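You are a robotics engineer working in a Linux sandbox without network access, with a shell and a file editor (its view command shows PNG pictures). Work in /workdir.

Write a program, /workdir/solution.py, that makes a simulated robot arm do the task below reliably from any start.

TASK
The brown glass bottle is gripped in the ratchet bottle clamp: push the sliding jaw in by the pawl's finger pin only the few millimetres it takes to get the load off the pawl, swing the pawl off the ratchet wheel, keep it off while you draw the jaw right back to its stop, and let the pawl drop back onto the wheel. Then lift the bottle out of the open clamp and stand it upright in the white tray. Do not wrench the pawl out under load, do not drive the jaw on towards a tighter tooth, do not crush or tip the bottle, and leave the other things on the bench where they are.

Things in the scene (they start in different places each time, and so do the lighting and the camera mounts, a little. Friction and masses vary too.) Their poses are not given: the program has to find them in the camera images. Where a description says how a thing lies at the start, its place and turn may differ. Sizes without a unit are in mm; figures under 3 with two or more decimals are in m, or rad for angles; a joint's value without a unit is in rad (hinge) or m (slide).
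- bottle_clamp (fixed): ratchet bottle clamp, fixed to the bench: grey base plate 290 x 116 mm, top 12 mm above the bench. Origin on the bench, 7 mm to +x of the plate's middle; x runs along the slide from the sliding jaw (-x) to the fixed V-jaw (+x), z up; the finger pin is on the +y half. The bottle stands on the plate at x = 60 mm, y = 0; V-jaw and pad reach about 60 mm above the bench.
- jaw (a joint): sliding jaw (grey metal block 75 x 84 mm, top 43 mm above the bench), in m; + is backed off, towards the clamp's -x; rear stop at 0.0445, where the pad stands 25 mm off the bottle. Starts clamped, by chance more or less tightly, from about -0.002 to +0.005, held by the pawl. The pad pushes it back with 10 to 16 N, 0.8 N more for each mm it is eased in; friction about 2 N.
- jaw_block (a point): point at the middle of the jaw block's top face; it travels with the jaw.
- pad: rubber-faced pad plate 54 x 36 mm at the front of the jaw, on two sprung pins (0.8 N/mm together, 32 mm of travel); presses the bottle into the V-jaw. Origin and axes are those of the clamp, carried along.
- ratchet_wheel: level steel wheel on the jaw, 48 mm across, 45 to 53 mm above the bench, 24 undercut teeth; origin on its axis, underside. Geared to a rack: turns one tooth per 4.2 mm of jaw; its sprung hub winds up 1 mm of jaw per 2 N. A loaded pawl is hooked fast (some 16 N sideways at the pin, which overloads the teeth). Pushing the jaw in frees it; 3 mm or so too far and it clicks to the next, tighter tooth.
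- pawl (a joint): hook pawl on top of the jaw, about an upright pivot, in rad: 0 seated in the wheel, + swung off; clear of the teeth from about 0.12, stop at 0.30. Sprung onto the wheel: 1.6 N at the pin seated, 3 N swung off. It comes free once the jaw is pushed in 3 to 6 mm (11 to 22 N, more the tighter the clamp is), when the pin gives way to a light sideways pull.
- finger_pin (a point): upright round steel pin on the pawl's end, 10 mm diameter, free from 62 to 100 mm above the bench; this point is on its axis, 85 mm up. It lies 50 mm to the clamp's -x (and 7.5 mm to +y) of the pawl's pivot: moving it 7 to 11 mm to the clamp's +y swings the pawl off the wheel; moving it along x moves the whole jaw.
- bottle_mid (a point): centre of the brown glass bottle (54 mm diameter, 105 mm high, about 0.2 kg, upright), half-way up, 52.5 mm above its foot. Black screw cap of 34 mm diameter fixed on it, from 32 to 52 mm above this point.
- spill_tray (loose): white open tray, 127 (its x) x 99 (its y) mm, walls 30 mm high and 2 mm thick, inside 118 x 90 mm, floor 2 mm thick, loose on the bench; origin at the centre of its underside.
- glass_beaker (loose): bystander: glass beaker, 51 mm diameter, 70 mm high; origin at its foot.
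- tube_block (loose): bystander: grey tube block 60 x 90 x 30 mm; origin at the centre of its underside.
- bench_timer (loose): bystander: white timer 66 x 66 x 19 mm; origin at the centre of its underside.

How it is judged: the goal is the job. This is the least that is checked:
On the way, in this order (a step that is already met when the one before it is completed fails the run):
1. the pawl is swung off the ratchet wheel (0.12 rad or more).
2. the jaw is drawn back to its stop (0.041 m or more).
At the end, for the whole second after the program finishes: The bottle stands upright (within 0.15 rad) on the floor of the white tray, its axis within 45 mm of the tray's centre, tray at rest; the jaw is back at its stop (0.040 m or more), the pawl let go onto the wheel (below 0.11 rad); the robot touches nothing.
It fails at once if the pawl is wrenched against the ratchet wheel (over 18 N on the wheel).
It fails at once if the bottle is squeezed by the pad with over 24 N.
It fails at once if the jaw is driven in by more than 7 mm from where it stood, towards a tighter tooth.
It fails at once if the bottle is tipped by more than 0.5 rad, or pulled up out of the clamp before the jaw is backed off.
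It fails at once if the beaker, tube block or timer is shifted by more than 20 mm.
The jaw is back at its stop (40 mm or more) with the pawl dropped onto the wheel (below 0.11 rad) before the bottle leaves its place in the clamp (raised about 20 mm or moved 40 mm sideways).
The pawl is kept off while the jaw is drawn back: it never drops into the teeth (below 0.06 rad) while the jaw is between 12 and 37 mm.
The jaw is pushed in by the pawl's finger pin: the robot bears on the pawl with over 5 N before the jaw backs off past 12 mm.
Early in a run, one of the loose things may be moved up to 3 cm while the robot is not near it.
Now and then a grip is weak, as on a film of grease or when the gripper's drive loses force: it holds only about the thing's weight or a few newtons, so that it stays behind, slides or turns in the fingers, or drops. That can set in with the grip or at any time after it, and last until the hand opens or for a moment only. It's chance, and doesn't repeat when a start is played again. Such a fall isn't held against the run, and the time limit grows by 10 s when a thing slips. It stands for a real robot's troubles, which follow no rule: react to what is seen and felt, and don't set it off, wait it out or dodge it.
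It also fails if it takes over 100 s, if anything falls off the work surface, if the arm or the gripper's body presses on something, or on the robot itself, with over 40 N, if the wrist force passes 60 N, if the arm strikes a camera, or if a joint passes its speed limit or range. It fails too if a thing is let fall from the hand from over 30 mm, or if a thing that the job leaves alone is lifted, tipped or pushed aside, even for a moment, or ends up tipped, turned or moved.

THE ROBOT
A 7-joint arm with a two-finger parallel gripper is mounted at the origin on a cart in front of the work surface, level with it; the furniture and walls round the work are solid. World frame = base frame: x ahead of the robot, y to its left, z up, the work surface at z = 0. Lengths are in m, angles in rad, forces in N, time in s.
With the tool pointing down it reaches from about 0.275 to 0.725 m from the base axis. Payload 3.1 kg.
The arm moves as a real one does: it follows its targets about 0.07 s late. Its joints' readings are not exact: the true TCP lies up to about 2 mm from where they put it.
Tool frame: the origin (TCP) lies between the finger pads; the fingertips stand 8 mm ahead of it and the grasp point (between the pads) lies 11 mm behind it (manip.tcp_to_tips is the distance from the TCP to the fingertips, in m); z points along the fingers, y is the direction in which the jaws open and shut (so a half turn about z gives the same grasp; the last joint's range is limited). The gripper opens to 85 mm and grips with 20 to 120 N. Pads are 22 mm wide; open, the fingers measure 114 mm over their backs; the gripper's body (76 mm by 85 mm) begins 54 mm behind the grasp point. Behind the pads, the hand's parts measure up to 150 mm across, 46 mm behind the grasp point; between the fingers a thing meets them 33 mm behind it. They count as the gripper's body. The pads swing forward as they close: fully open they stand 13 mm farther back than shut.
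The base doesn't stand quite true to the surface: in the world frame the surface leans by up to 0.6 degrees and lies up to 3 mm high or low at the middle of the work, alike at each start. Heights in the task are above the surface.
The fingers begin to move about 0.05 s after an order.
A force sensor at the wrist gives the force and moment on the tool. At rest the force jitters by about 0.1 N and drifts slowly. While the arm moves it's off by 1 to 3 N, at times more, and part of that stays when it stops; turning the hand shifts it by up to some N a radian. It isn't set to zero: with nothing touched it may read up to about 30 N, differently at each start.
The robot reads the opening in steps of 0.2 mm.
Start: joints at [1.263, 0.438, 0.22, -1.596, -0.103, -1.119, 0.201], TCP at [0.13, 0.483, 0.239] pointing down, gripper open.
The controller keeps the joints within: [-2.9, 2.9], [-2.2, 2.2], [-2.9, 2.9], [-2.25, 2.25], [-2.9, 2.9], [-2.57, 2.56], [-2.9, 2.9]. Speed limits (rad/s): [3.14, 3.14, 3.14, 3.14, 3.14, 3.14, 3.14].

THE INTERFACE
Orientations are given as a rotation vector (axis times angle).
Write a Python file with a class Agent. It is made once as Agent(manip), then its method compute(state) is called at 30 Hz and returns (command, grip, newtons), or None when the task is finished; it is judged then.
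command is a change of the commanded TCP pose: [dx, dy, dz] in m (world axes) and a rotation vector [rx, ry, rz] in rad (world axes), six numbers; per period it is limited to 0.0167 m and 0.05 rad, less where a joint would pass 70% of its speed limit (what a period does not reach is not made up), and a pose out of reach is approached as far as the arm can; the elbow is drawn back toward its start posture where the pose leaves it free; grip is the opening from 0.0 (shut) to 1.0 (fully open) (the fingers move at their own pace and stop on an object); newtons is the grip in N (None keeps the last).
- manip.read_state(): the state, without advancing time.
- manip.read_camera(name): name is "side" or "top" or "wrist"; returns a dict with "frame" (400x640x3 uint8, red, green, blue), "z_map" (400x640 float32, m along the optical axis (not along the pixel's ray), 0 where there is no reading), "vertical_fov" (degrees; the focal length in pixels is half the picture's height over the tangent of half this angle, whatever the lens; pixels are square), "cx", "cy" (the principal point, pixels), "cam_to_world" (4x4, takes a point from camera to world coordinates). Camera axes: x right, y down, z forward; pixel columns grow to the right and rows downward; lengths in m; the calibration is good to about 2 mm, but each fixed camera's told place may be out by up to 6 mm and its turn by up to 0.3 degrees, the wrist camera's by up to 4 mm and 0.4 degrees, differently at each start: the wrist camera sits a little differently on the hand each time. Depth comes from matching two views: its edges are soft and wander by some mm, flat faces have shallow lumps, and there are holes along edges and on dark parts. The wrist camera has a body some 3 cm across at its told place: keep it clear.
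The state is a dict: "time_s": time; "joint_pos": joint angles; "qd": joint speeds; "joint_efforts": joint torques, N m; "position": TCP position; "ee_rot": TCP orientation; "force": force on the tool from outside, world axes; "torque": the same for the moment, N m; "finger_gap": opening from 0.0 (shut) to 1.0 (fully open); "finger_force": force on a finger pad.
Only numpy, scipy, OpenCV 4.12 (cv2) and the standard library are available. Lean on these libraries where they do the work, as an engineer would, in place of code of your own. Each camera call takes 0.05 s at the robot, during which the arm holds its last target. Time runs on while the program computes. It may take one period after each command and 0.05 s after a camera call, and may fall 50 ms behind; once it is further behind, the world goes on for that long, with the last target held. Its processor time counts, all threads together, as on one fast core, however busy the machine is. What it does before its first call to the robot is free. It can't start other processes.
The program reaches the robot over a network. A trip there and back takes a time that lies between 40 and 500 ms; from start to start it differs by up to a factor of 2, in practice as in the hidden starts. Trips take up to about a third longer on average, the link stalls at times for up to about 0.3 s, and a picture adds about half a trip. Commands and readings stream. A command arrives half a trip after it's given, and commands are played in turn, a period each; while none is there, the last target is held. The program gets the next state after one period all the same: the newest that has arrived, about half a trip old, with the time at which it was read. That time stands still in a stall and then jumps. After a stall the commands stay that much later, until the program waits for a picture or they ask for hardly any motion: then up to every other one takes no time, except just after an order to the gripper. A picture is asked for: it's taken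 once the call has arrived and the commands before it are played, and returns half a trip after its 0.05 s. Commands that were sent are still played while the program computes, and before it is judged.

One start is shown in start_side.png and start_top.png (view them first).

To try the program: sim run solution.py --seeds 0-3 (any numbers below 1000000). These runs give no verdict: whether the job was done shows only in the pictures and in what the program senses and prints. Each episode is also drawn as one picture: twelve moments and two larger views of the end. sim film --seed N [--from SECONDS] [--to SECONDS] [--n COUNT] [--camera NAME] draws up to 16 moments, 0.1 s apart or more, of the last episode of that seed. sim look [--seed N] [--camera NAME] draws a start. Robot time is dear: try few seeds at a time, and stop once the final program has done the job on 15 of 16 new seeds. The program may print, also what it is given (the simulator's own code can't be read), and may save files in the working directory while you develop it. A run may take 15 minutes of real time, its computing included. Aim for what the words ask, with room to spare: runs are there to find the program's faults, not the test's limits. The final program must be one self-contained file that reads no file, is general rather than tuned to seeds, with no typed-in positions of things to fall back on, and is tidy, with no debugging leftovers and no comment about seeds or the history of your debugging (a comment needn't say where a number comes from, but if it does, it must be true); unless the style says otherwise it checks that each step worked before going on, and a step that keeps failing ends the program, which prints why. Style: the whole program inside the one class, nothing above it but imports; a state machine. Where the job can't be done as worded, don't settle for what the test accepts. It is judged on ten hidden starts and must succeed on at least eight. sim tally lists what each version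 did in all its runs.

```bash
cd /workdir; ls -la; sim --help; nproc; python3 -V
```

View /workdir/start_side.png

View /workdir/start_top.png

```text
total 748
drwxr-xr-x  3 agent agent   4096 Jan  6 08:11 .
drwxr-xr-x 23 root  root    4096 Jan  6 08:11 ..
drwxr-xr-x  2 agent agent   4096 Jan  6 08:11 pics
-rw-r--r--  1 agent agent 444265 Jan  1  1970 start_side.png
-rw-r--r--  1 agent agent 306125 Jan  1  1970 start_top.png
usage: sim [-h] {run,look,film,tally} ...

positional arguments:
  {run,look,film,tally}

options:
  -h, --help            show this help message and exit
4
Python 3.13.15
```

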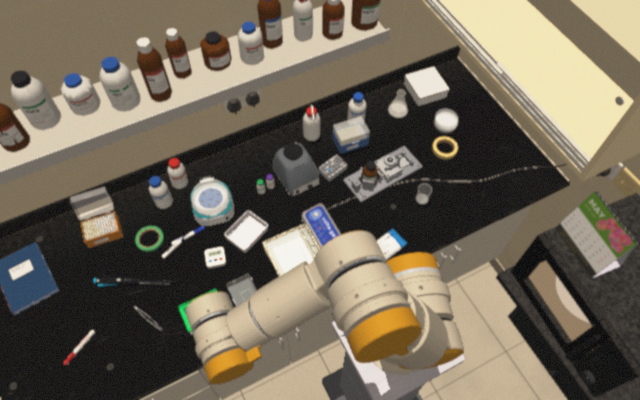

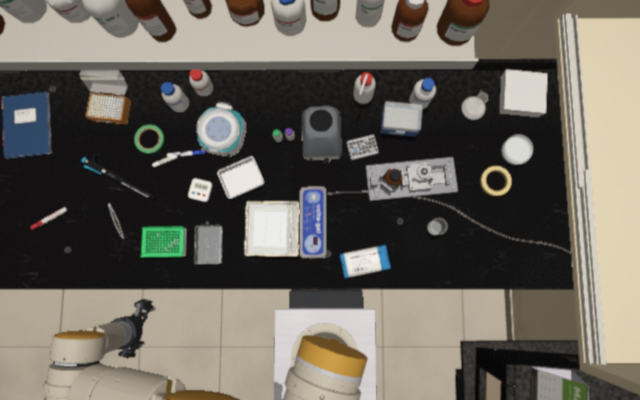

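```bash
cd /workdir; for c in run look film tally; do sim $c --help; done; ls pics; for s in 1 2 3 4 5 6; do sim look --seed $s --camera top; done; ls pics; python3 -c "import cv2,scipy,numpy;print(cv2.__version__,scipy.__version__,numpy.__version__)"; python3 -c "import matplotlib"
```

```text
usage: sim run [-h] [--seeds SEEDS] [--film] program

positional arguments:
  program

options:
  -h, --help     show this help message and exit
  --seeds SEEDS
  --film
usage: sim look [-h] [--seed SEED] [--camera CAMERA]

options:
  -h, --help       show this help message and exit
  --seed SEED
  --camera CAMERA
usage: sim film [-h] [--seed SEED] [--from START] [--to STOP] [--n N]
                [--camera CAMERA]

options:
  -h, --help       show this help message and exit
  --seed SEED
  --from START
  --to STOP
  --n N
  --camera CAMERA
usage: sim tally [-h] [program]

positional arguments:
  program

options:
  -h, --help  show this help message and exit
picture: /workdir/pics/look_1.png
picture: /workdir/pics/look_2.png
picture: /workdir/pics/look_3.png
picture: /workdir/pics/look_4.png
picture: /workdir/pics/look_5.png
picture: /workdir/pics/look_6.png
look_1.png
look_2.png
look_3.png
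look_4.png
look_5.png
look_6.png
4.12.0 1.16.1 2.3.5
Traceback (most recent call last):
  File "<string>", line 1, in <module>
    import matplotlib
ModuleNotFoundError: No module named 'matplotlib'
```

```bash
cd /workdir; python3 -c "
import cv2,numpy as np
I=[cv2.imread(f'pics/look_{i}.png') for i in range(1,7)]
print(I[0].shape)
cv2.imwrite('m.png',np.vstack([np.hstack(I[i:i+2]) for i in (0,2,4)]))"
```

View /workdir/m.png

```text
(400, 640, 3)
```

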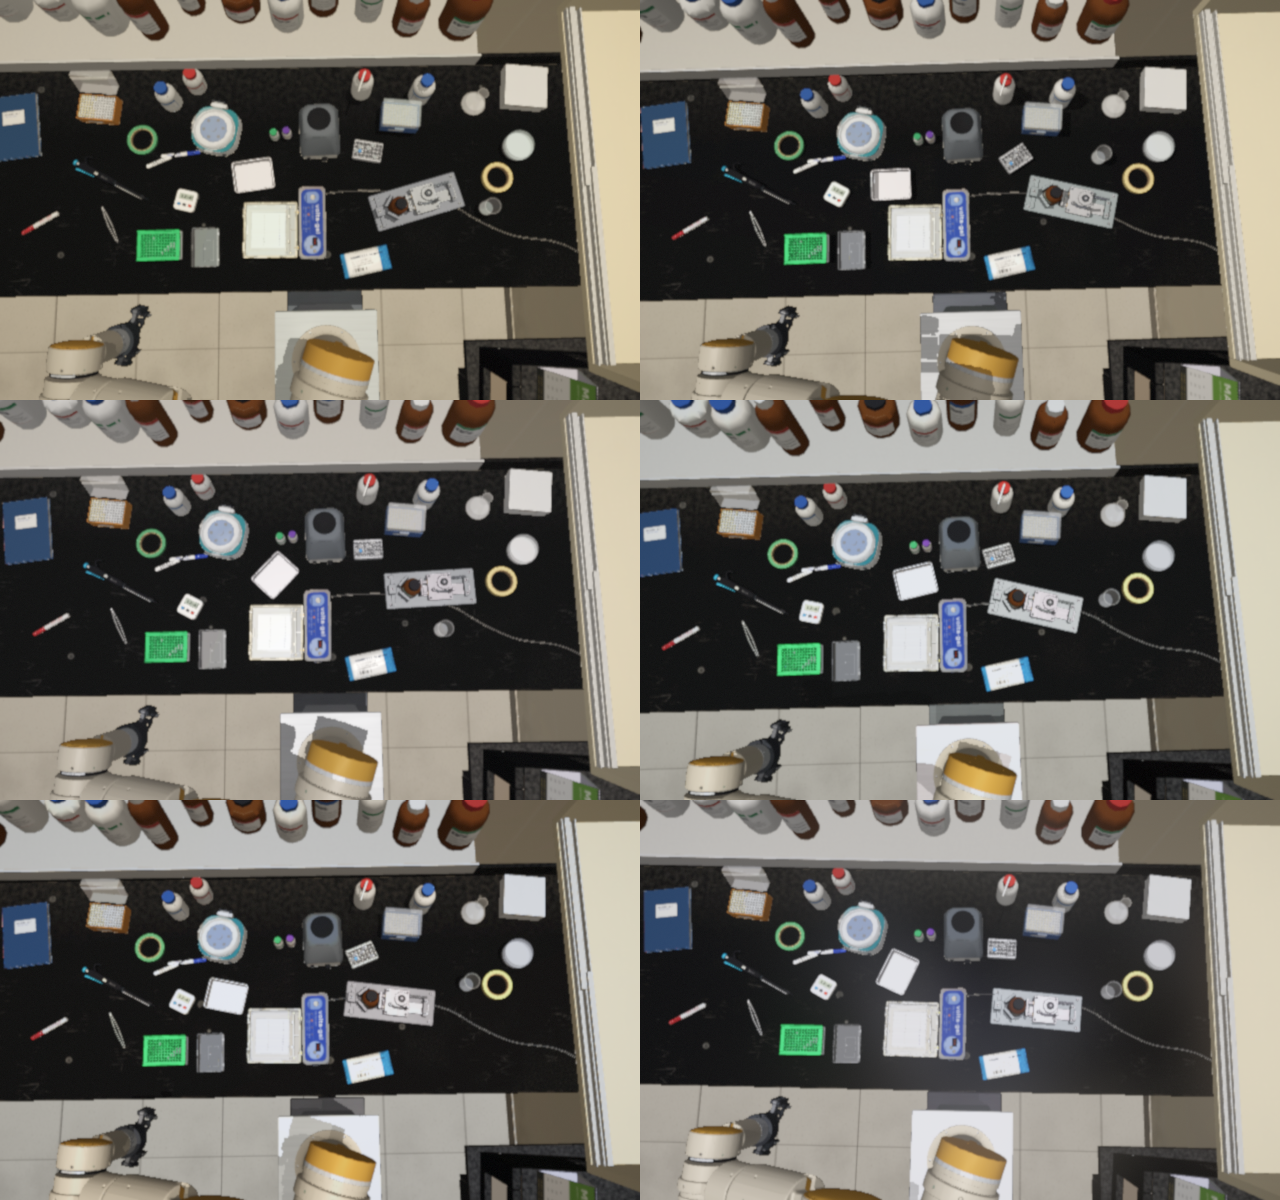

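```bash
cd /workdir; mkdir -p d; cat > ex0.py <<'E'
import numpy as np, pickle, time
class Agent:
    def __init__(s,m):
        s.m=m
    def compute(s,st):
        print(st, s.m.tcp_to_tips,[a for a in dir(s.m) if a[0]!='_'])
        d={c:s.m.read_camera(c) for c in('top','side','wrist')}
        d['st']=s.m.read_state()
        for c in ('top','side','wrist'): print(c,{k:v for k,v in d[c].items() if k not in('frame','z_map')})
        pickle.dump(d,open('d/s_%d.pkl'%(time.time()*10),'wb'))
        return None
E
time sim run ex0.py --seeds 0-1; ls d
```

```text
seed 0: ran (1.84 s)
  peaks (forces smoothed over 0.04 s; joint_speed as a share of its limit): {'wrist_N': 0.29, 'joint_speed': 0.0}
  printed:
    {'time_s': 0.0, 'joint_pos': array([ 1.2633627 ,  0.44513049,  0.22057211, -1.59596528, -0.10170102,
           -1.1193922 ,  0.20130532]), 'qd': array([-0.00983487, -0.00414427, -0.00882845,  0.00231118, -0.00046562,
            0.00492763,  0.00088547]), 'joint_efforts': array([ 1.04995683e-01, -6.21269227e+01, -3.29509276e+00,  3.10336222e+01,
           -1.83669139e+00, -2.34874672e-03,  6.95214727e-03]), 'position': array([0.12926985, 0.48186193, 0.23548952]), 'ee_rot': array([ 2.49132999,  1.90830649, -0.01122511]), 'force': array([  4.45859704,   8.52586949, -14.27805257]), 'torque': array([ 0.22044664, -0.27271102, -0.09674607]), 'finger_force': 0.0, 'finger_gap': 1.0000819672131147} 0.008 ['MotionError', 'read_camera', 'read_state', 'tcp_to_tips']
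    top {'vertical_fov': 44.718796274503255, 'cx': 325.43529205433845, 'cy': 193.28350509622626, 'cam_to_world': array([[ 0.00260208, -0.9872956 ,  0.15887299,  0.29957527],
           [-0.99994572, -0.00417182, -0.00954775,  0.03216415],
           [ 0.01008924, -0.15883952, -0.98725286,  1.55680699],
           [ 0.        ,  0.        ,  0.        ,  1.        ]])}
    side {'vertical_fov': 40.05805747334321, 'cx': 322.3995342715173, 'cy': 195.9871492323058, 'cam_to_world': array([[-0.51691846, -0.73010856,  0.44691923, -0.34434384],
           [-0.85602551,  0.4432846 , -0.26593061,  0.50133729],
           [-0.0039542 , -0.5200387 , -0.85413354,  1.71861655],
           [ 0.        ,  0.        ,  0.        ,  1.        ]])}
    wrist {'vertical_fov': 65.47984063443431, 'cx': 314.80967401479495, 'cy': 199.50133264228828, 'cam_to_world': array([[ 0.96548622, -0.24823724, -0.07883293,  0.15968675],
           [-0.2604495 , -0.9219891 , -0.28653475,  0.55186203],
           [-0.0015545 ,  0.29717735, -0.95482103,  0.36995673],
           [ 0.        ,  0.        ,  0.        ,  1.        ]])}
seed 1: ran (1.82 s)
  peaks (forces smoothed over 0.04 s; joint_speed as a share of its limit): {'wrist_N': 0.29, 'joint_speed': 0.0}
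  printed:
    {'time_s': 0.0, 'joint_pos': array([ 1.26336635,  0.44513384,  0.22056701, -1.59596891, -0.10169999,
           -1.11938254,  0.2012981 ]), 'qd': array([-9.29612123e-03, -2.77603232e-03, -1.79939900e-03,  5.49840010e-03,
           -3.14859616e-06,  2.13109212e-03,  1.94098428e-03]), 'joint_efforts': array([ 1.06008481e-01, -6.21193865e+01, -3.29146985e+00,  3.10425932e+01,
           -1.82997826e+00,  5.45672434e-04,  6.83415104e-03]), 'position': array([0.12926987, 0.4818624 , 0.23548691]), 'ee_rot': array([ 2.4913254 ,  1.9083151 , -0.01122253]), 'force': array([ 1.25761026, -8.15901359, -3.6826268 ]), 'torque': array([-0.08972738,  0.01434066, -0.08631514]), 'finger_force': 0.0, 'finger_gap': 1.0000819672131147} 0.008 ['MotionError', 'read_camera', 'read_state', 'tcp_to_tips']
    top {'vertical_fov': 44.718796274503255, 'cx': 325.43529205433845, 'cy': 193.28350509622626, 'cam_to_world': array([[-0.01916781, -0.99032267,  0.137454  ,  0.29936337],
           [-0.99975706,  0.01748841, -0.01341528,  0.02143756],
           [ 0.0108816 , -0.13767775, -0.9904173 ,  1.55240946],
           [ 0.        ,  0.        ,  0.        ,  1.        ]])}
    side {'vertical_fov': 40.05805747334321, 'cx': 322.3995342715173, 'cy': 195.9871492323058, 'cam_to_world': array([[-0.52885663, -0.73030264,  0.43239879, -0.32682357],
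           [-0.84870813,  0.4537054 , -0.27174606,  0.506517  ],
           [ 0.0022752 , -0.51069508, -0.8597589 ,  1.74182481],
           [ 0.        ,  0.        ,  0.        ,  1.        ]])}
    wrist {'vertical_fov': 65.47984063443431, 'cx': 314.80967401479495, 'cy': 199.50133264228828, 'cam_to_world': array([[ 0.96547689, -0.24827138, -0.07883969,  0.15971053],
           [-0.26048419, -0.92196327, -0.28658632,  0.5518399 ],
           [-0.00153612,  0.29722896, -0.954805  ,  0.36993046],
           [ 0.        ,  0.        ,  0.        ,  1.        ]])}
2 run
s_17992231296.pkl
s_17992231312.pkl

real	0m8.683s
user	0m0.041s
sys	0m0.011s
```

```bash
cd /workdir; cat > u.py <<'E'
import numpy as np,cv2,pickle,glob
from scipy.spatial.transform import Rotation as R
def cloud(c):
    z=c['z_map'];h,w=z.shape;f=h/2/np.tan(np.radians(c['vertical_fov'])/2)
    u,v=np.meshgrid(np.arange(w),np.arange(h))
    P=np.stack([(u-c['cx'])/f*z,(v-c['cy'])/f*z,z],-1)
    T=c['cam_to_world'];P=P@T[:3,:3].T+T[:3,3];P[z<=0]=np.nan
    return P
def hm(P,lo=-.01,hi=.15):
    z=P[...,2];im=cv2.applyColorMap((np.clip(np.nan_to_num((z-lo)/(hi-lo)),0,1)*255).astype('u1'),cv2.COLORMAP_TURBO);im[np.isnan(z)]=0;return im
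E
python3 -c "
from u import *
d=pickle.load(open(sorted(glob.glob('d/s_*'))[0],'rb'))
c=d['top'];P=cloud(c)
a=np.vstack([c['frame'][60:300,130:560,::-1],hm(P)[60:300,130:560]])
cv2.imwrite('m.png',cv2.resize(a,None,fx=3,fy=3,interpolation=cv2.INTER_NEAREST))
cv2.imwrite('m2.png',d['wrist']['frame'][...,::-1])
for p in [(177,392),(177,240),(180,440),(30,200),(55,200),(130,320),(230,314),(230,270),(130,220),(100,580),(200,580),(88,365)]: print(p,P[p])
st=d['st'];Rt=R.from_rotvec(st['ee_rot']).as_matrix();T=d['wrist']['cam_to_world']
print(Rt,Rt.T@(T[:3,3]-st['position']),Rt.T@T[:3,:3])
"
```

View /workdir/m.png

View /workdir/m2.png

```text
(177, 392) [ 0.56392739 -0.21615871  0.00228607]
(177, 240) [ 5.72917404e-01  2.75626678e-01 -5.35399842e-04]
(180, 440) [ 0.55082511 -0.37064174  0.00571211]
(30, 200) [0.82067147 0.28334823 0.51304441]
(55, 200) [0.76096211 0.28217619 0.51387409]
(130, 320) [0.69111954 0.0148015  0.12299991]
(230, 314) [0.39416563 0.03858758 0.04887769]
(230, 270) [0.39691691 0.1747009  0.04514197]
(130, 220) [0.70217172 0.32090128 0.10076032]
(100, 580) [ 0.64818251 -0.57221084  0.49930378]
(200, 580) [ 0.42337334 -0.5636357   0.47668526]
(88, 365) [ 0.82976092 -0.12777217  0.09942528]
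[[ 0.26061465  0.96543646 -0.00352736]
 [ 0.96541683 -0.26063273 -0.00639676]
 [-0.00709501 -0.00173829 -0.99997332]] [ 0.07422868  0.01087503 -0.13479959] [[ 1.52501475e-04 -9.56890860e-01 -2.90447686e-01]
 [ 9.99999968e-01  8.68930841e-05  2.38784042e-04]
 [-2.03252372e-04 -2.90447713e-01  9.56890843e-01]]
```

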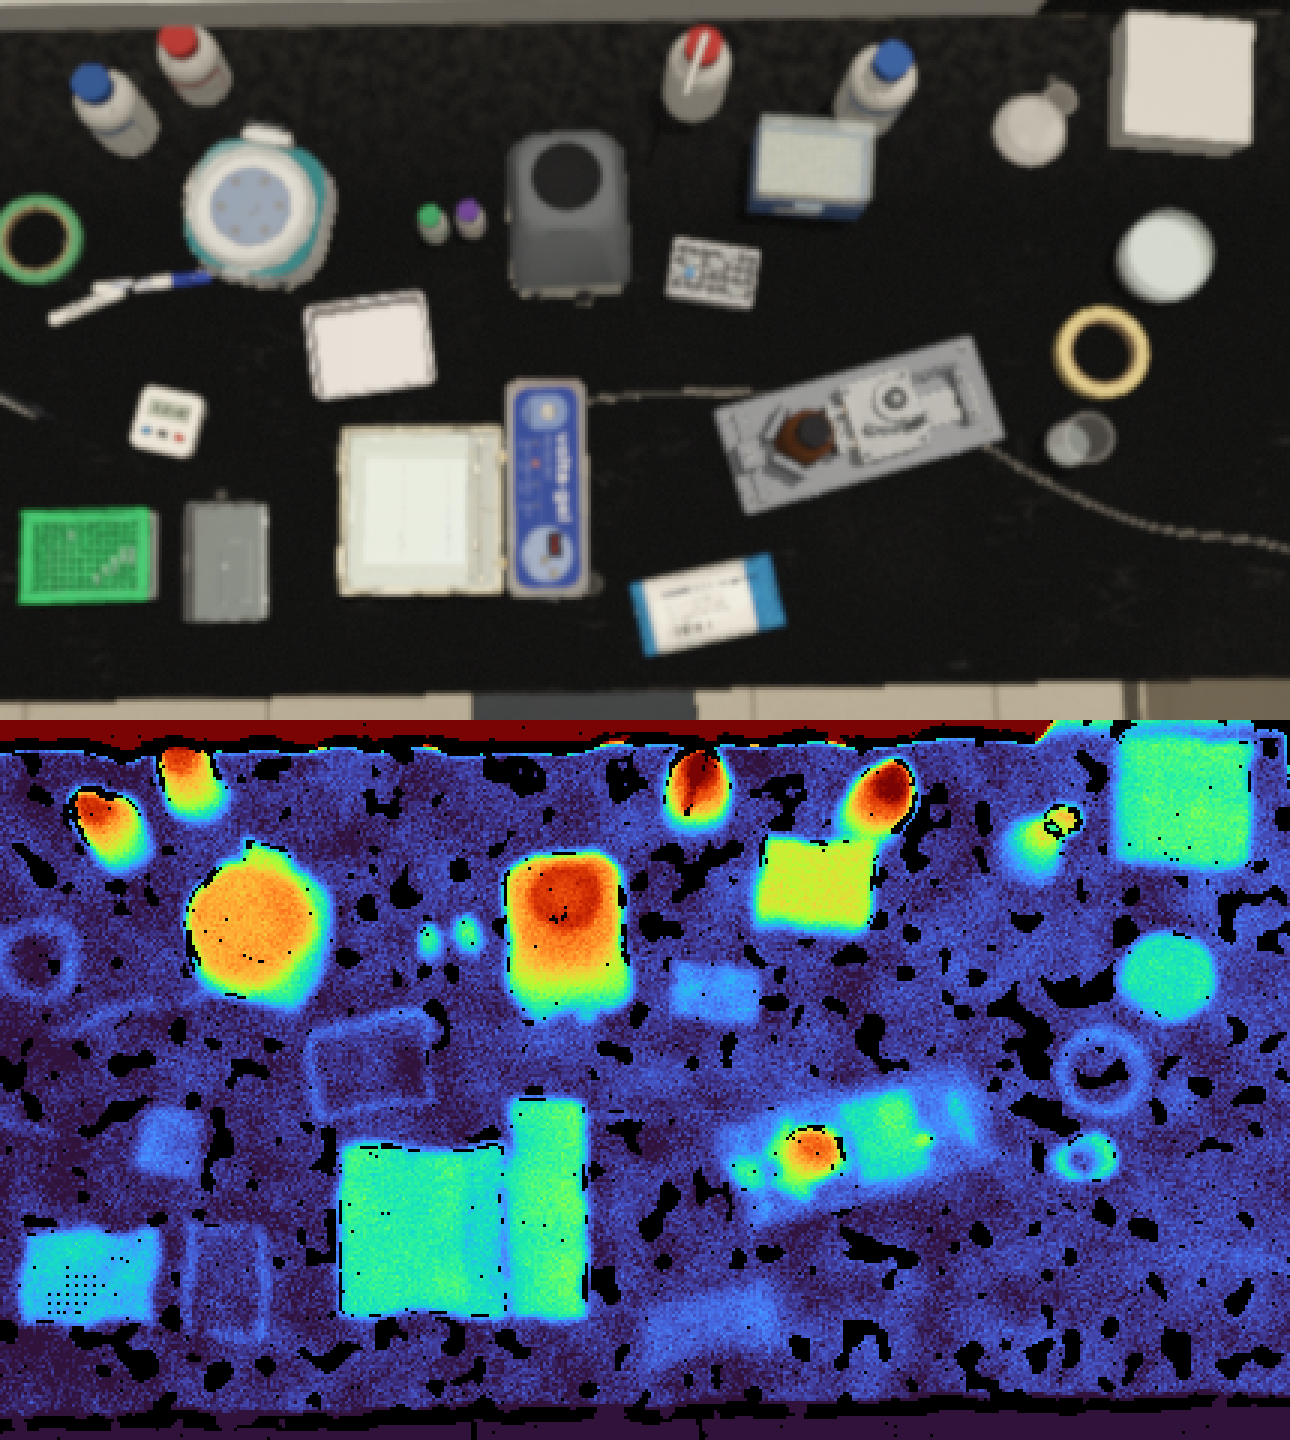

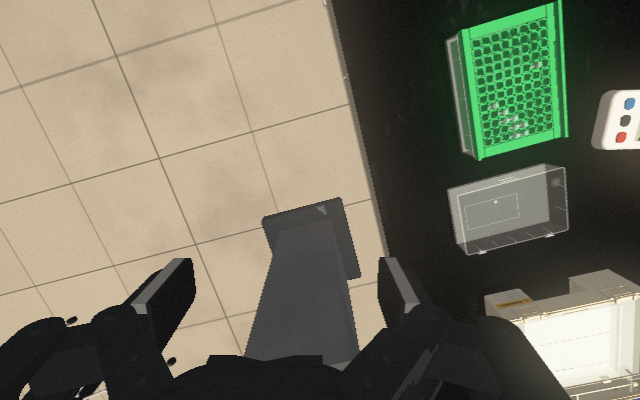

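```bash
cd /workdir; cat > ex1.py <<'E'
import numpy as np, pickle, time
from scipy.spatial.transform import Rotation as R
class Agent:
    def __init__(s,m):
        s.m=m; s.g=s.run(); s.grip=1.; s.log=[]; s.pics={}
    def compute(s,st):
        s.st=st
        c=next(s.g,None)
        s.log.append((st,c))
        if c is None:
            pickle.dump((s.log,s.pics),open('d/e1.pkl','wb')); return None
        return c,s.grip,40
    def down(s,yaw,tilt=0): return R.from_euler('z',yaw,degrees=True)*R.from_euler('x',np.pi)*R.from_euler('y',tilt,degrees=True)
    def move(s,p,r,v=.25,w=.8):
        d=np.array(p)-s.p; a=(r*s.r.inv()).as_rotvec()
        n=int(max(np.linalg.norm(d)/v,np.linalg.norm(a)/w,.3)*30*1.5)
        u=np.diff((1-np.cos(np.linspace(0,np.pi,n+1)))/2)
        for k in u: yield np.r_[d*k,a*k]
        s.p=np.array(p);s.r=r
        for k in range(25): yield np.zeros(6)
        print(round(s.st['time_s'],2),(s.st['position']-s.p).round(4),(R.from_rotvec(s.st['ee_rot'])*r.inv()).as_rotvec().round(4),s.st['joint_pos'].round(2),s.st['force'].round(1))
    def pic(s,n):
        s.pics[n]=(s.m.read_camera('wrist'),s.m.read_state())
    def run(s):
        s.p=s.st['position'];s.r=R.from_rotvec(s.st['ee_rot'])
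        yield from s.move([.5,.26,.22],s.down(10)); s.pic('tray')
        yield from s.move([.49,-.25,.24],s.down(15)); s.pic('c0')
        yield from s.move([.5,-.30,.16],s.down(15)); s.pic('c1')
        yield from s.move([.52,-.30,.16],s.down(-75)); s.pic('c2')
        yield from s.move([.52,-.30,.125],s.down(-75)); s.pic('c3')
        yield from s.move([.52,-.28,.17],s.down(-75,-25)); s.pic('c4')
        yield from s.move([.51,-.19,.17],s.down(-75)); s.pic('c5')
        yield from s.move([.54,-.19,.17],s.down(15,-25)); s.pic('c6')
E
sim run ex1.py --seeds 0; python3 -c "
from u import *
log,p=pickle.load(open('d/e1.pkl','rb'))
r=[np.hstack([c['frame'][...,::-1],hm(cloud(c),-.005,.12)]) for c,s in p.values()]
cv2.imwrite('m.png',np.vstack(r[:4]));cv2.imwrite('m2.png',np.vstack(r[4:]))
"
```

View /workdir/m.png

View /workdir/m2.png

```text
seed 0: ran (23.61 s)
  peaks (forces smoothed over 0.04 s; joint_speed as a share of its limit): {'wrist_N': 2.49, 'joint_speed': 0.44}
  printed:
    3.36 [0.0005 0.0003 0.0037] [-0.0018 -0.0058 -0.0004] [ 0.5   0.62  0.13 -1.34 -0.09 -1.18  0.47] [  5.5   7.4 -14.5]
    7.42 [0.0011 0.0008 0.0035] [ 0.0007 -0.007  -0.0002] [-0.5   0.55  0.21 -1.4  -0.11 -1.2  -0.55] [  5.4   7.6 -14.5]
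    9.01 [0.0018 0.0005 0.0043] [-0.0002 -0.0091 -0.0003] [-0.59  0.69  0.24 -1.39 -0.17 -1.07 -0.58] [  5.3   7.6 -14.2]
    12.96 [0.0003 0.0011 0.0036] [-0.007   0.002  -0.0004] [-0.51  0.76  0.14 -1.27 -0.12 -1.12  0.96] [  5.    5.9 -14.2]
    14.42 [0.0011 0.0008 0.0036] [-0.0078 -0.0003 -0.0004] [-0.54  0.79  0.2  -1.34 -0.17 -1.03  1.  ] [  4.7   6.  -14.3]
    16.23 [0.0006 0.0012 0.0024] [-0.006   0.0018  0.0005] [-0.8   0.95  0.59 -0.86 -0.13 -1.69  0.95] [  4.7   6.2 -14.9]
    18.06 [ 0.0006 -0.0006  0.0039] [-0.0087 -0.0001 -0.0034] [-0.42  0.6   0.25 -1.55 -0.18 -1.02  1.2 ] [  4.8   6.1 -14.3]
    22.08 [0.0007 0.0007 0.004 ] [ 0.     -0.0065  0.0005] [-0.39  0.95  0.58 -0.96 -0.55 -1.77 -0.17] [  5.3   7.7 -14.8]
seed 0 drawn, picture: /workdir/pics/film_3_0.png
1 run
```

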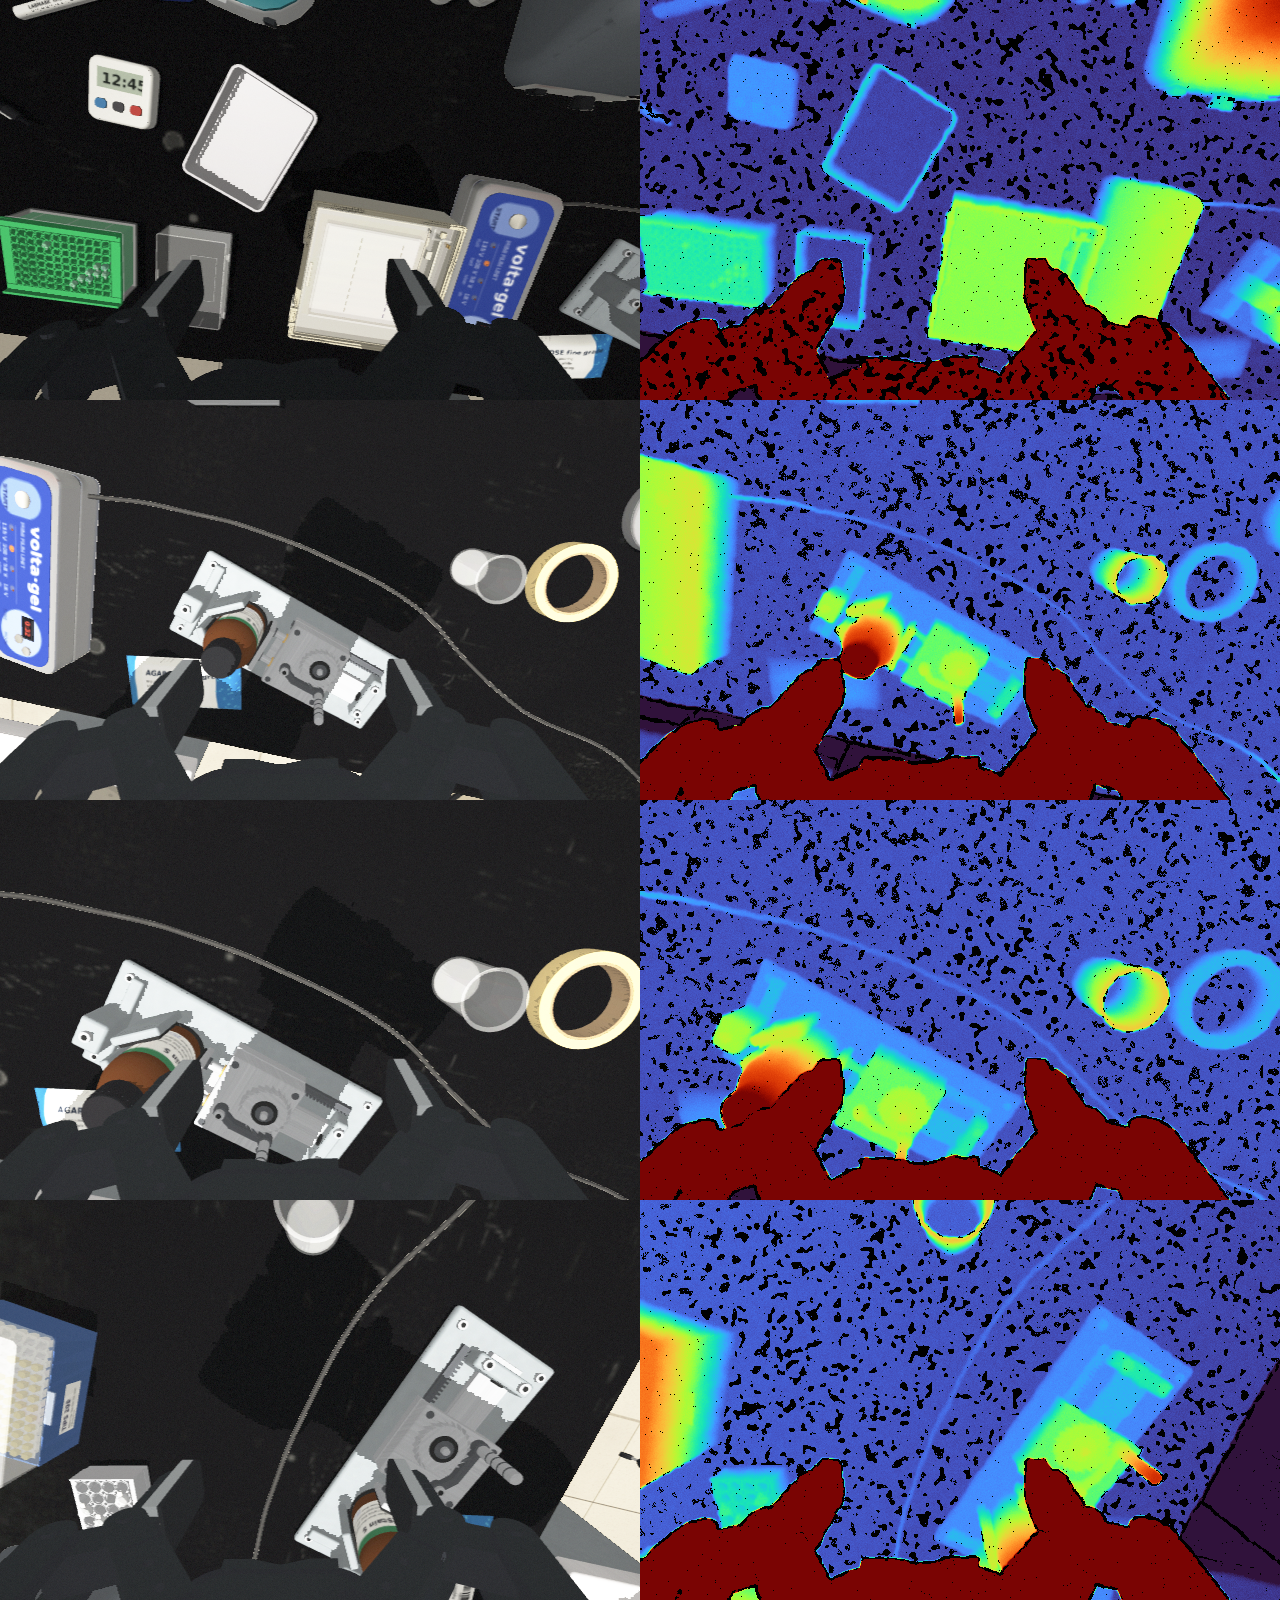

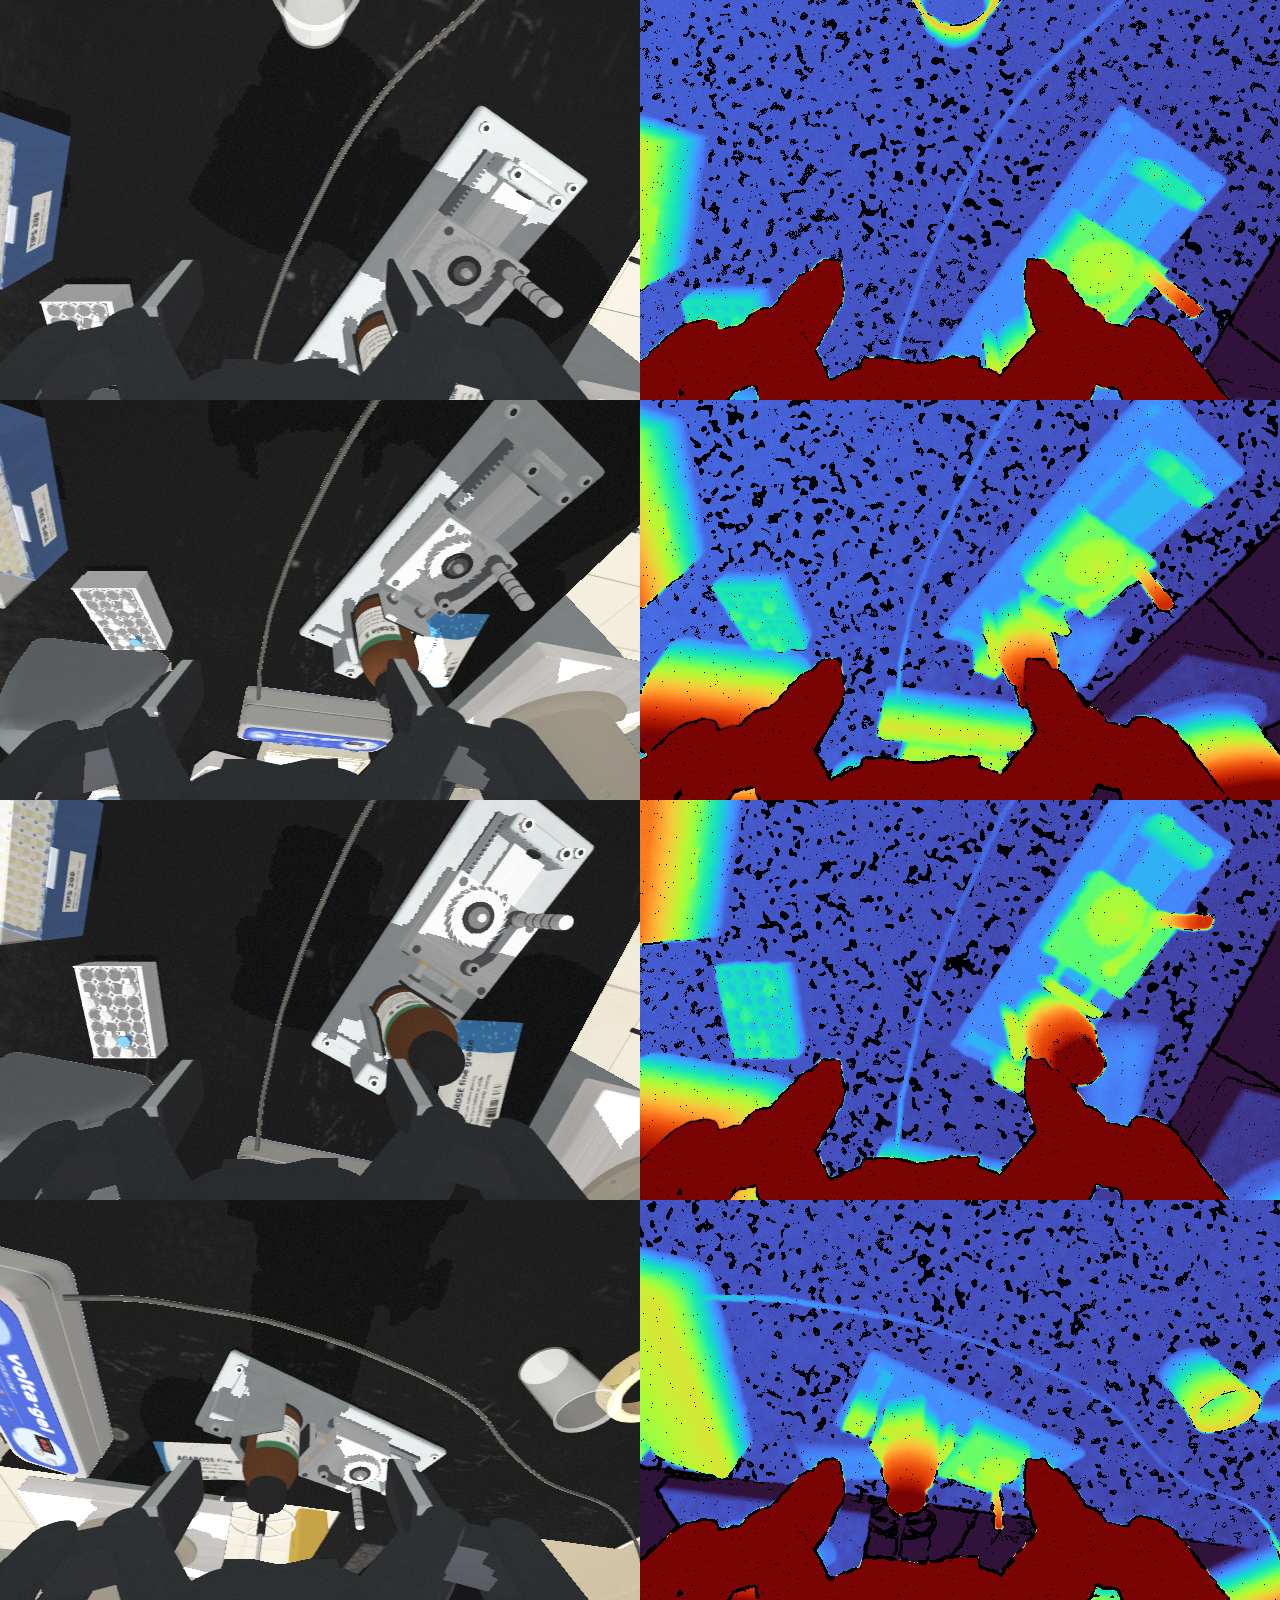

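```bash
cd /workdir; cat > g.py <<'E'
from u import *
log,p=pickle.load(open('d/e1.pkl','rb'))
print(log[0][0]['position'],log[5][0]['position'])
# latency
t=np.array([l[0]['time_s'] for l in log]);print(np.diff(t)[:40].round(3))
for n in ['c0','c1','c2','c3','c4','c5','c6']:
    c,s=p[n];P=cloud(c).reshape(-1,3);P=P[np.isfinite(P[:,0])]
    Rt=R.from_rotvec(s['ee_rot']).as_matrix();Q=(P-s['position'])@Rt
    P=P[~(Q[:,2]<.009)] if n not in ('c3',) else P[Q[:,2]>.001]
    m=(np.hypot(P[:,0]-.47,P[:,1]+.26)<.16)
    P=P[m]
    top=P[(P[:,2]>.113)]
    pin=P[(P[:,2]>.07)&(P[:,2]<.11)&(P[:,1]<-.26)&(P[:,0]<.48)&(P[:,0]>.38)]
    pt=pin[pin[:,2]>np.percentile(pin[:,2],97)-.003] if len(pin) else pin
    print(n,len(top),np.median(top,0).round(4),len(pin),np.median(pin,0).round(4),np.median(pt,0).round(4))
c,s=p['c5'];P=cloud(c);ok=np.isfinite(P[...,0])&(P[...,2]<.13)
Pp=P[ok];C=c['frame'][ok]
o=np.argsort(Pp[:,2]);Pp=Pp[o];C=C[o]
c,s=p['c6'];P=cloud(c).reshape(-1,3);P=P[np.isfinite(P[:,0])]
top=P[(P[:,2]>.113)&(P[:,2]<.125)&(np.hypot(P[:,0]-.48,P[:,1]+.2)<.04)];cc=np.median(top,0);print(cc)
r=np.hypot(*(P[:,:2]-cc[:2]).T)
im=np.zeros((900,500),'u1');m=(r<.05)&(P[:,2]>0)&(P[:,2]<.125)&(P[:,0]>cc[0])&(abs(P[:,1]-cc[1])<.008)
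im[(880-P[m,2]*7000).astype(int),(r[m]*7000).astype(int)]=255
im[880-np.arange(13)*70]=90;im[:,::70]=90
z=cv2.resize(p['c5'][0]['frame'][:300,290:630,::-1],(1020,900),interpolation=cv2.INTER_CUBIC)
cv2.imwrite('m.png',np.hstack([cv2.cvtColor(im,8),z]))
E
python3 g.py
```

View /workdir/m.png

```text
[0.12926985 0.48186193 0.23548952] [0.12922399 0.48184859 0.23544545]
[0.    0.025 0.033 0.033 0.033 0.033 0.033 0.033 0.033 0.033 0.033 0.033
 0.033 0.033 0.033 0.033 0.033 0.033 0.033 0.033 0.033 0.033 0.033 0.033
 0.033 0.033 0.033 0.033 0.033 0.033 0.033 0.033 0.033 0.033 0.033 0.033
 0.033 0.033 0.033 0.033]
c0 1202 [ 0.4151 -0.1919  0.1225] 11 [ 0.4446 -0.3659  0.098 ] [ 0.4459 -0.372   0.1079]
c1 1366 [ 0.4221 -0.1895  0.1226] 14 [ 0.4045 -0.3833  0.0943] [ 0.4115 -0.357   0.1095]
c2 124 [ 0.4683 -0.2645  0.1458] 33 [ 0.432  -0.2724  0.0866] [ 0.4276 -0.2683  0.103 ]
c3 90 [ 0.5629 -0.2781  0.1205] 63 [ 0.4183 -0.28    0.0818] [ 0.4512 -0.2955  0.1084]
c4 270 [ 0.4302 -0.2049  0.1295] 0 [nan nan nan] [nan nan nan]
c5 1850 [ 0.4145 -0.1899  0.1213] 0 [nan nan nan] [nan nan nan]
c6 1007 [ 0.4218 -0.1894  0.1223] 2 [ 0.4043 -0.3107  0.0942] [ 0.4177 -0.3034  0.1025]
[nan nan nan]
numpy/_core/fromnumeric.py:3860: RuntimeWarning: Mean of empty slice.
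  return _methods._mean(a, axis=axis, dtype=dtype,
numpy/_core/_methods.py:136: RuntimeWarning: invalid value encountered in divide
  ret = um.true_divide(
```

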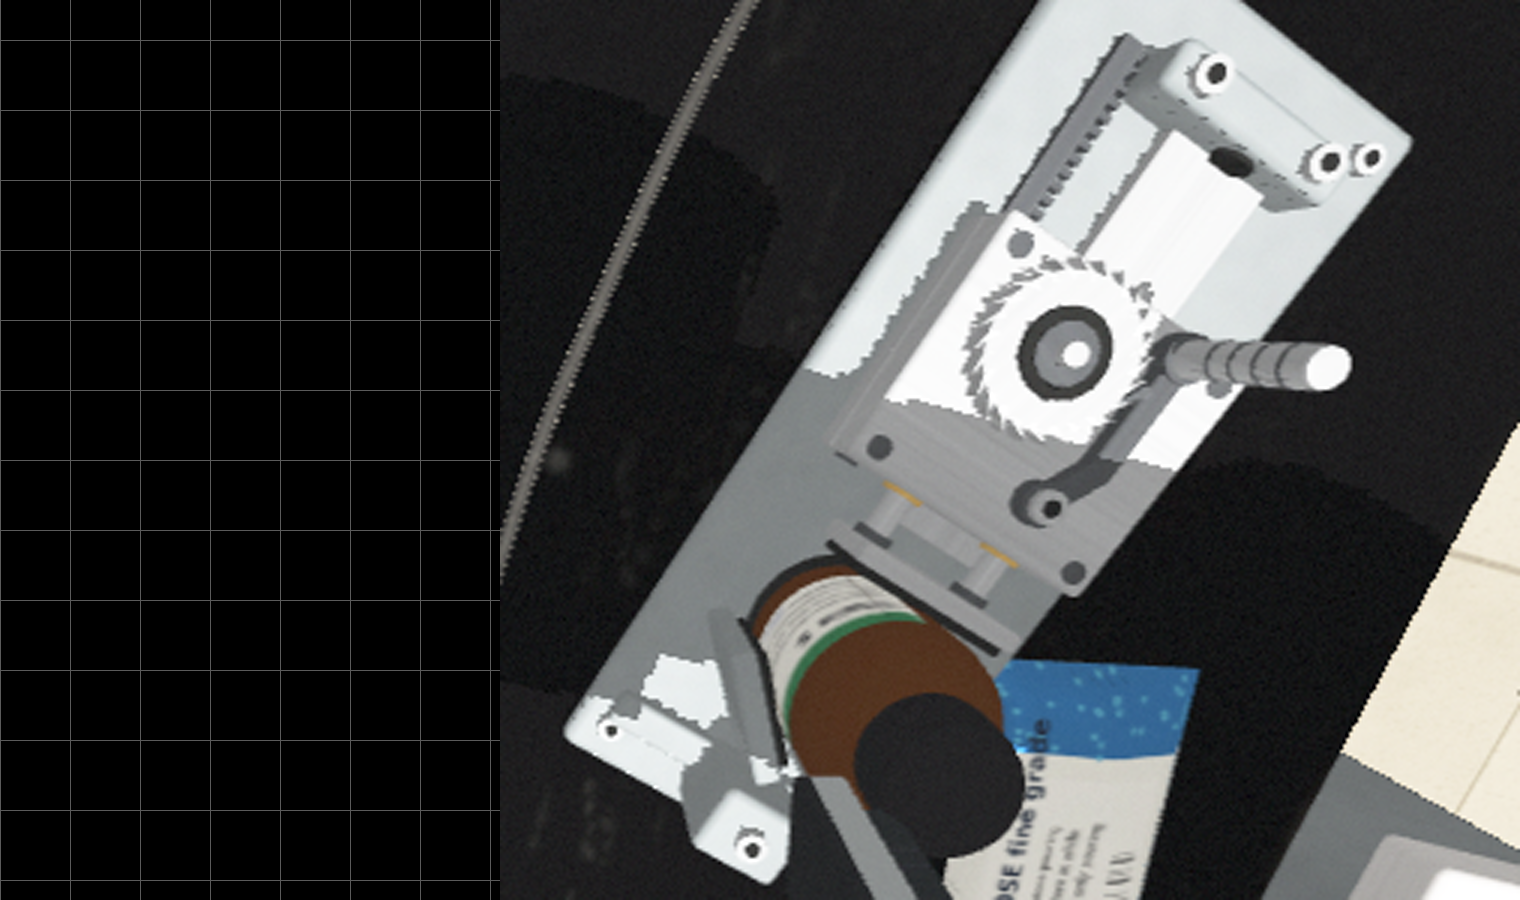

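```bash
cd /workdir; sed -i 's/P\[:,0\]-.48,P\[:,1\]+.2)/P[:,0]-.42,P[:,1]+.19)/; s/cc=np.median(top,0)/cc=np.median(top[top[:,2]>.1205],0)/' g.py; python3 g.py | tail -1
cat > ex0.py <<'E'
import numpy as np, pickle, time
class Agent:
    def __init__(s,m):
        s.m=m
    def compute(s,st):
        d={c:s.m.read_camera(c) for c in('top','side','wrist')}
        d['st']=s.m.read_state()
        pickle.dump(d,open('d/s_%d.pkl'%(abs(st['force'][0])*1e6),'wb'))
        return None
E
sim run ex0.py --seeds 2-15 | tail -1; ls d
```

View /workdir/m.png

```text
[ 0.41639548 -0.18932375  0.12248922]
14 run
e1.pkl
s_10071315.pkl
s_17992231296.pkl
s_17992231312.pkl
s_185925.pkl
s_1924527.pkl
s_1932879.pkl
s_2184557.pkl
s_2390116.pkl
s_2885752.pkl
s_333747.pkl
s_3540482.pkl
s_4033698.pkl
s_4432507.pkl
s_4433386.pkl
s_5513985.pkl
s_6670250.pkl
numpy/_core/fromnumeric.py:3860: RuntimeWarning: Mean of empty slice.
  return _methods._mean(a, axis=axis, dtype=dtype,
numpy/_core/_methods.py:136: RuntimeWarning: invalid value encountered in divide
  ret = um.true_divide(
```

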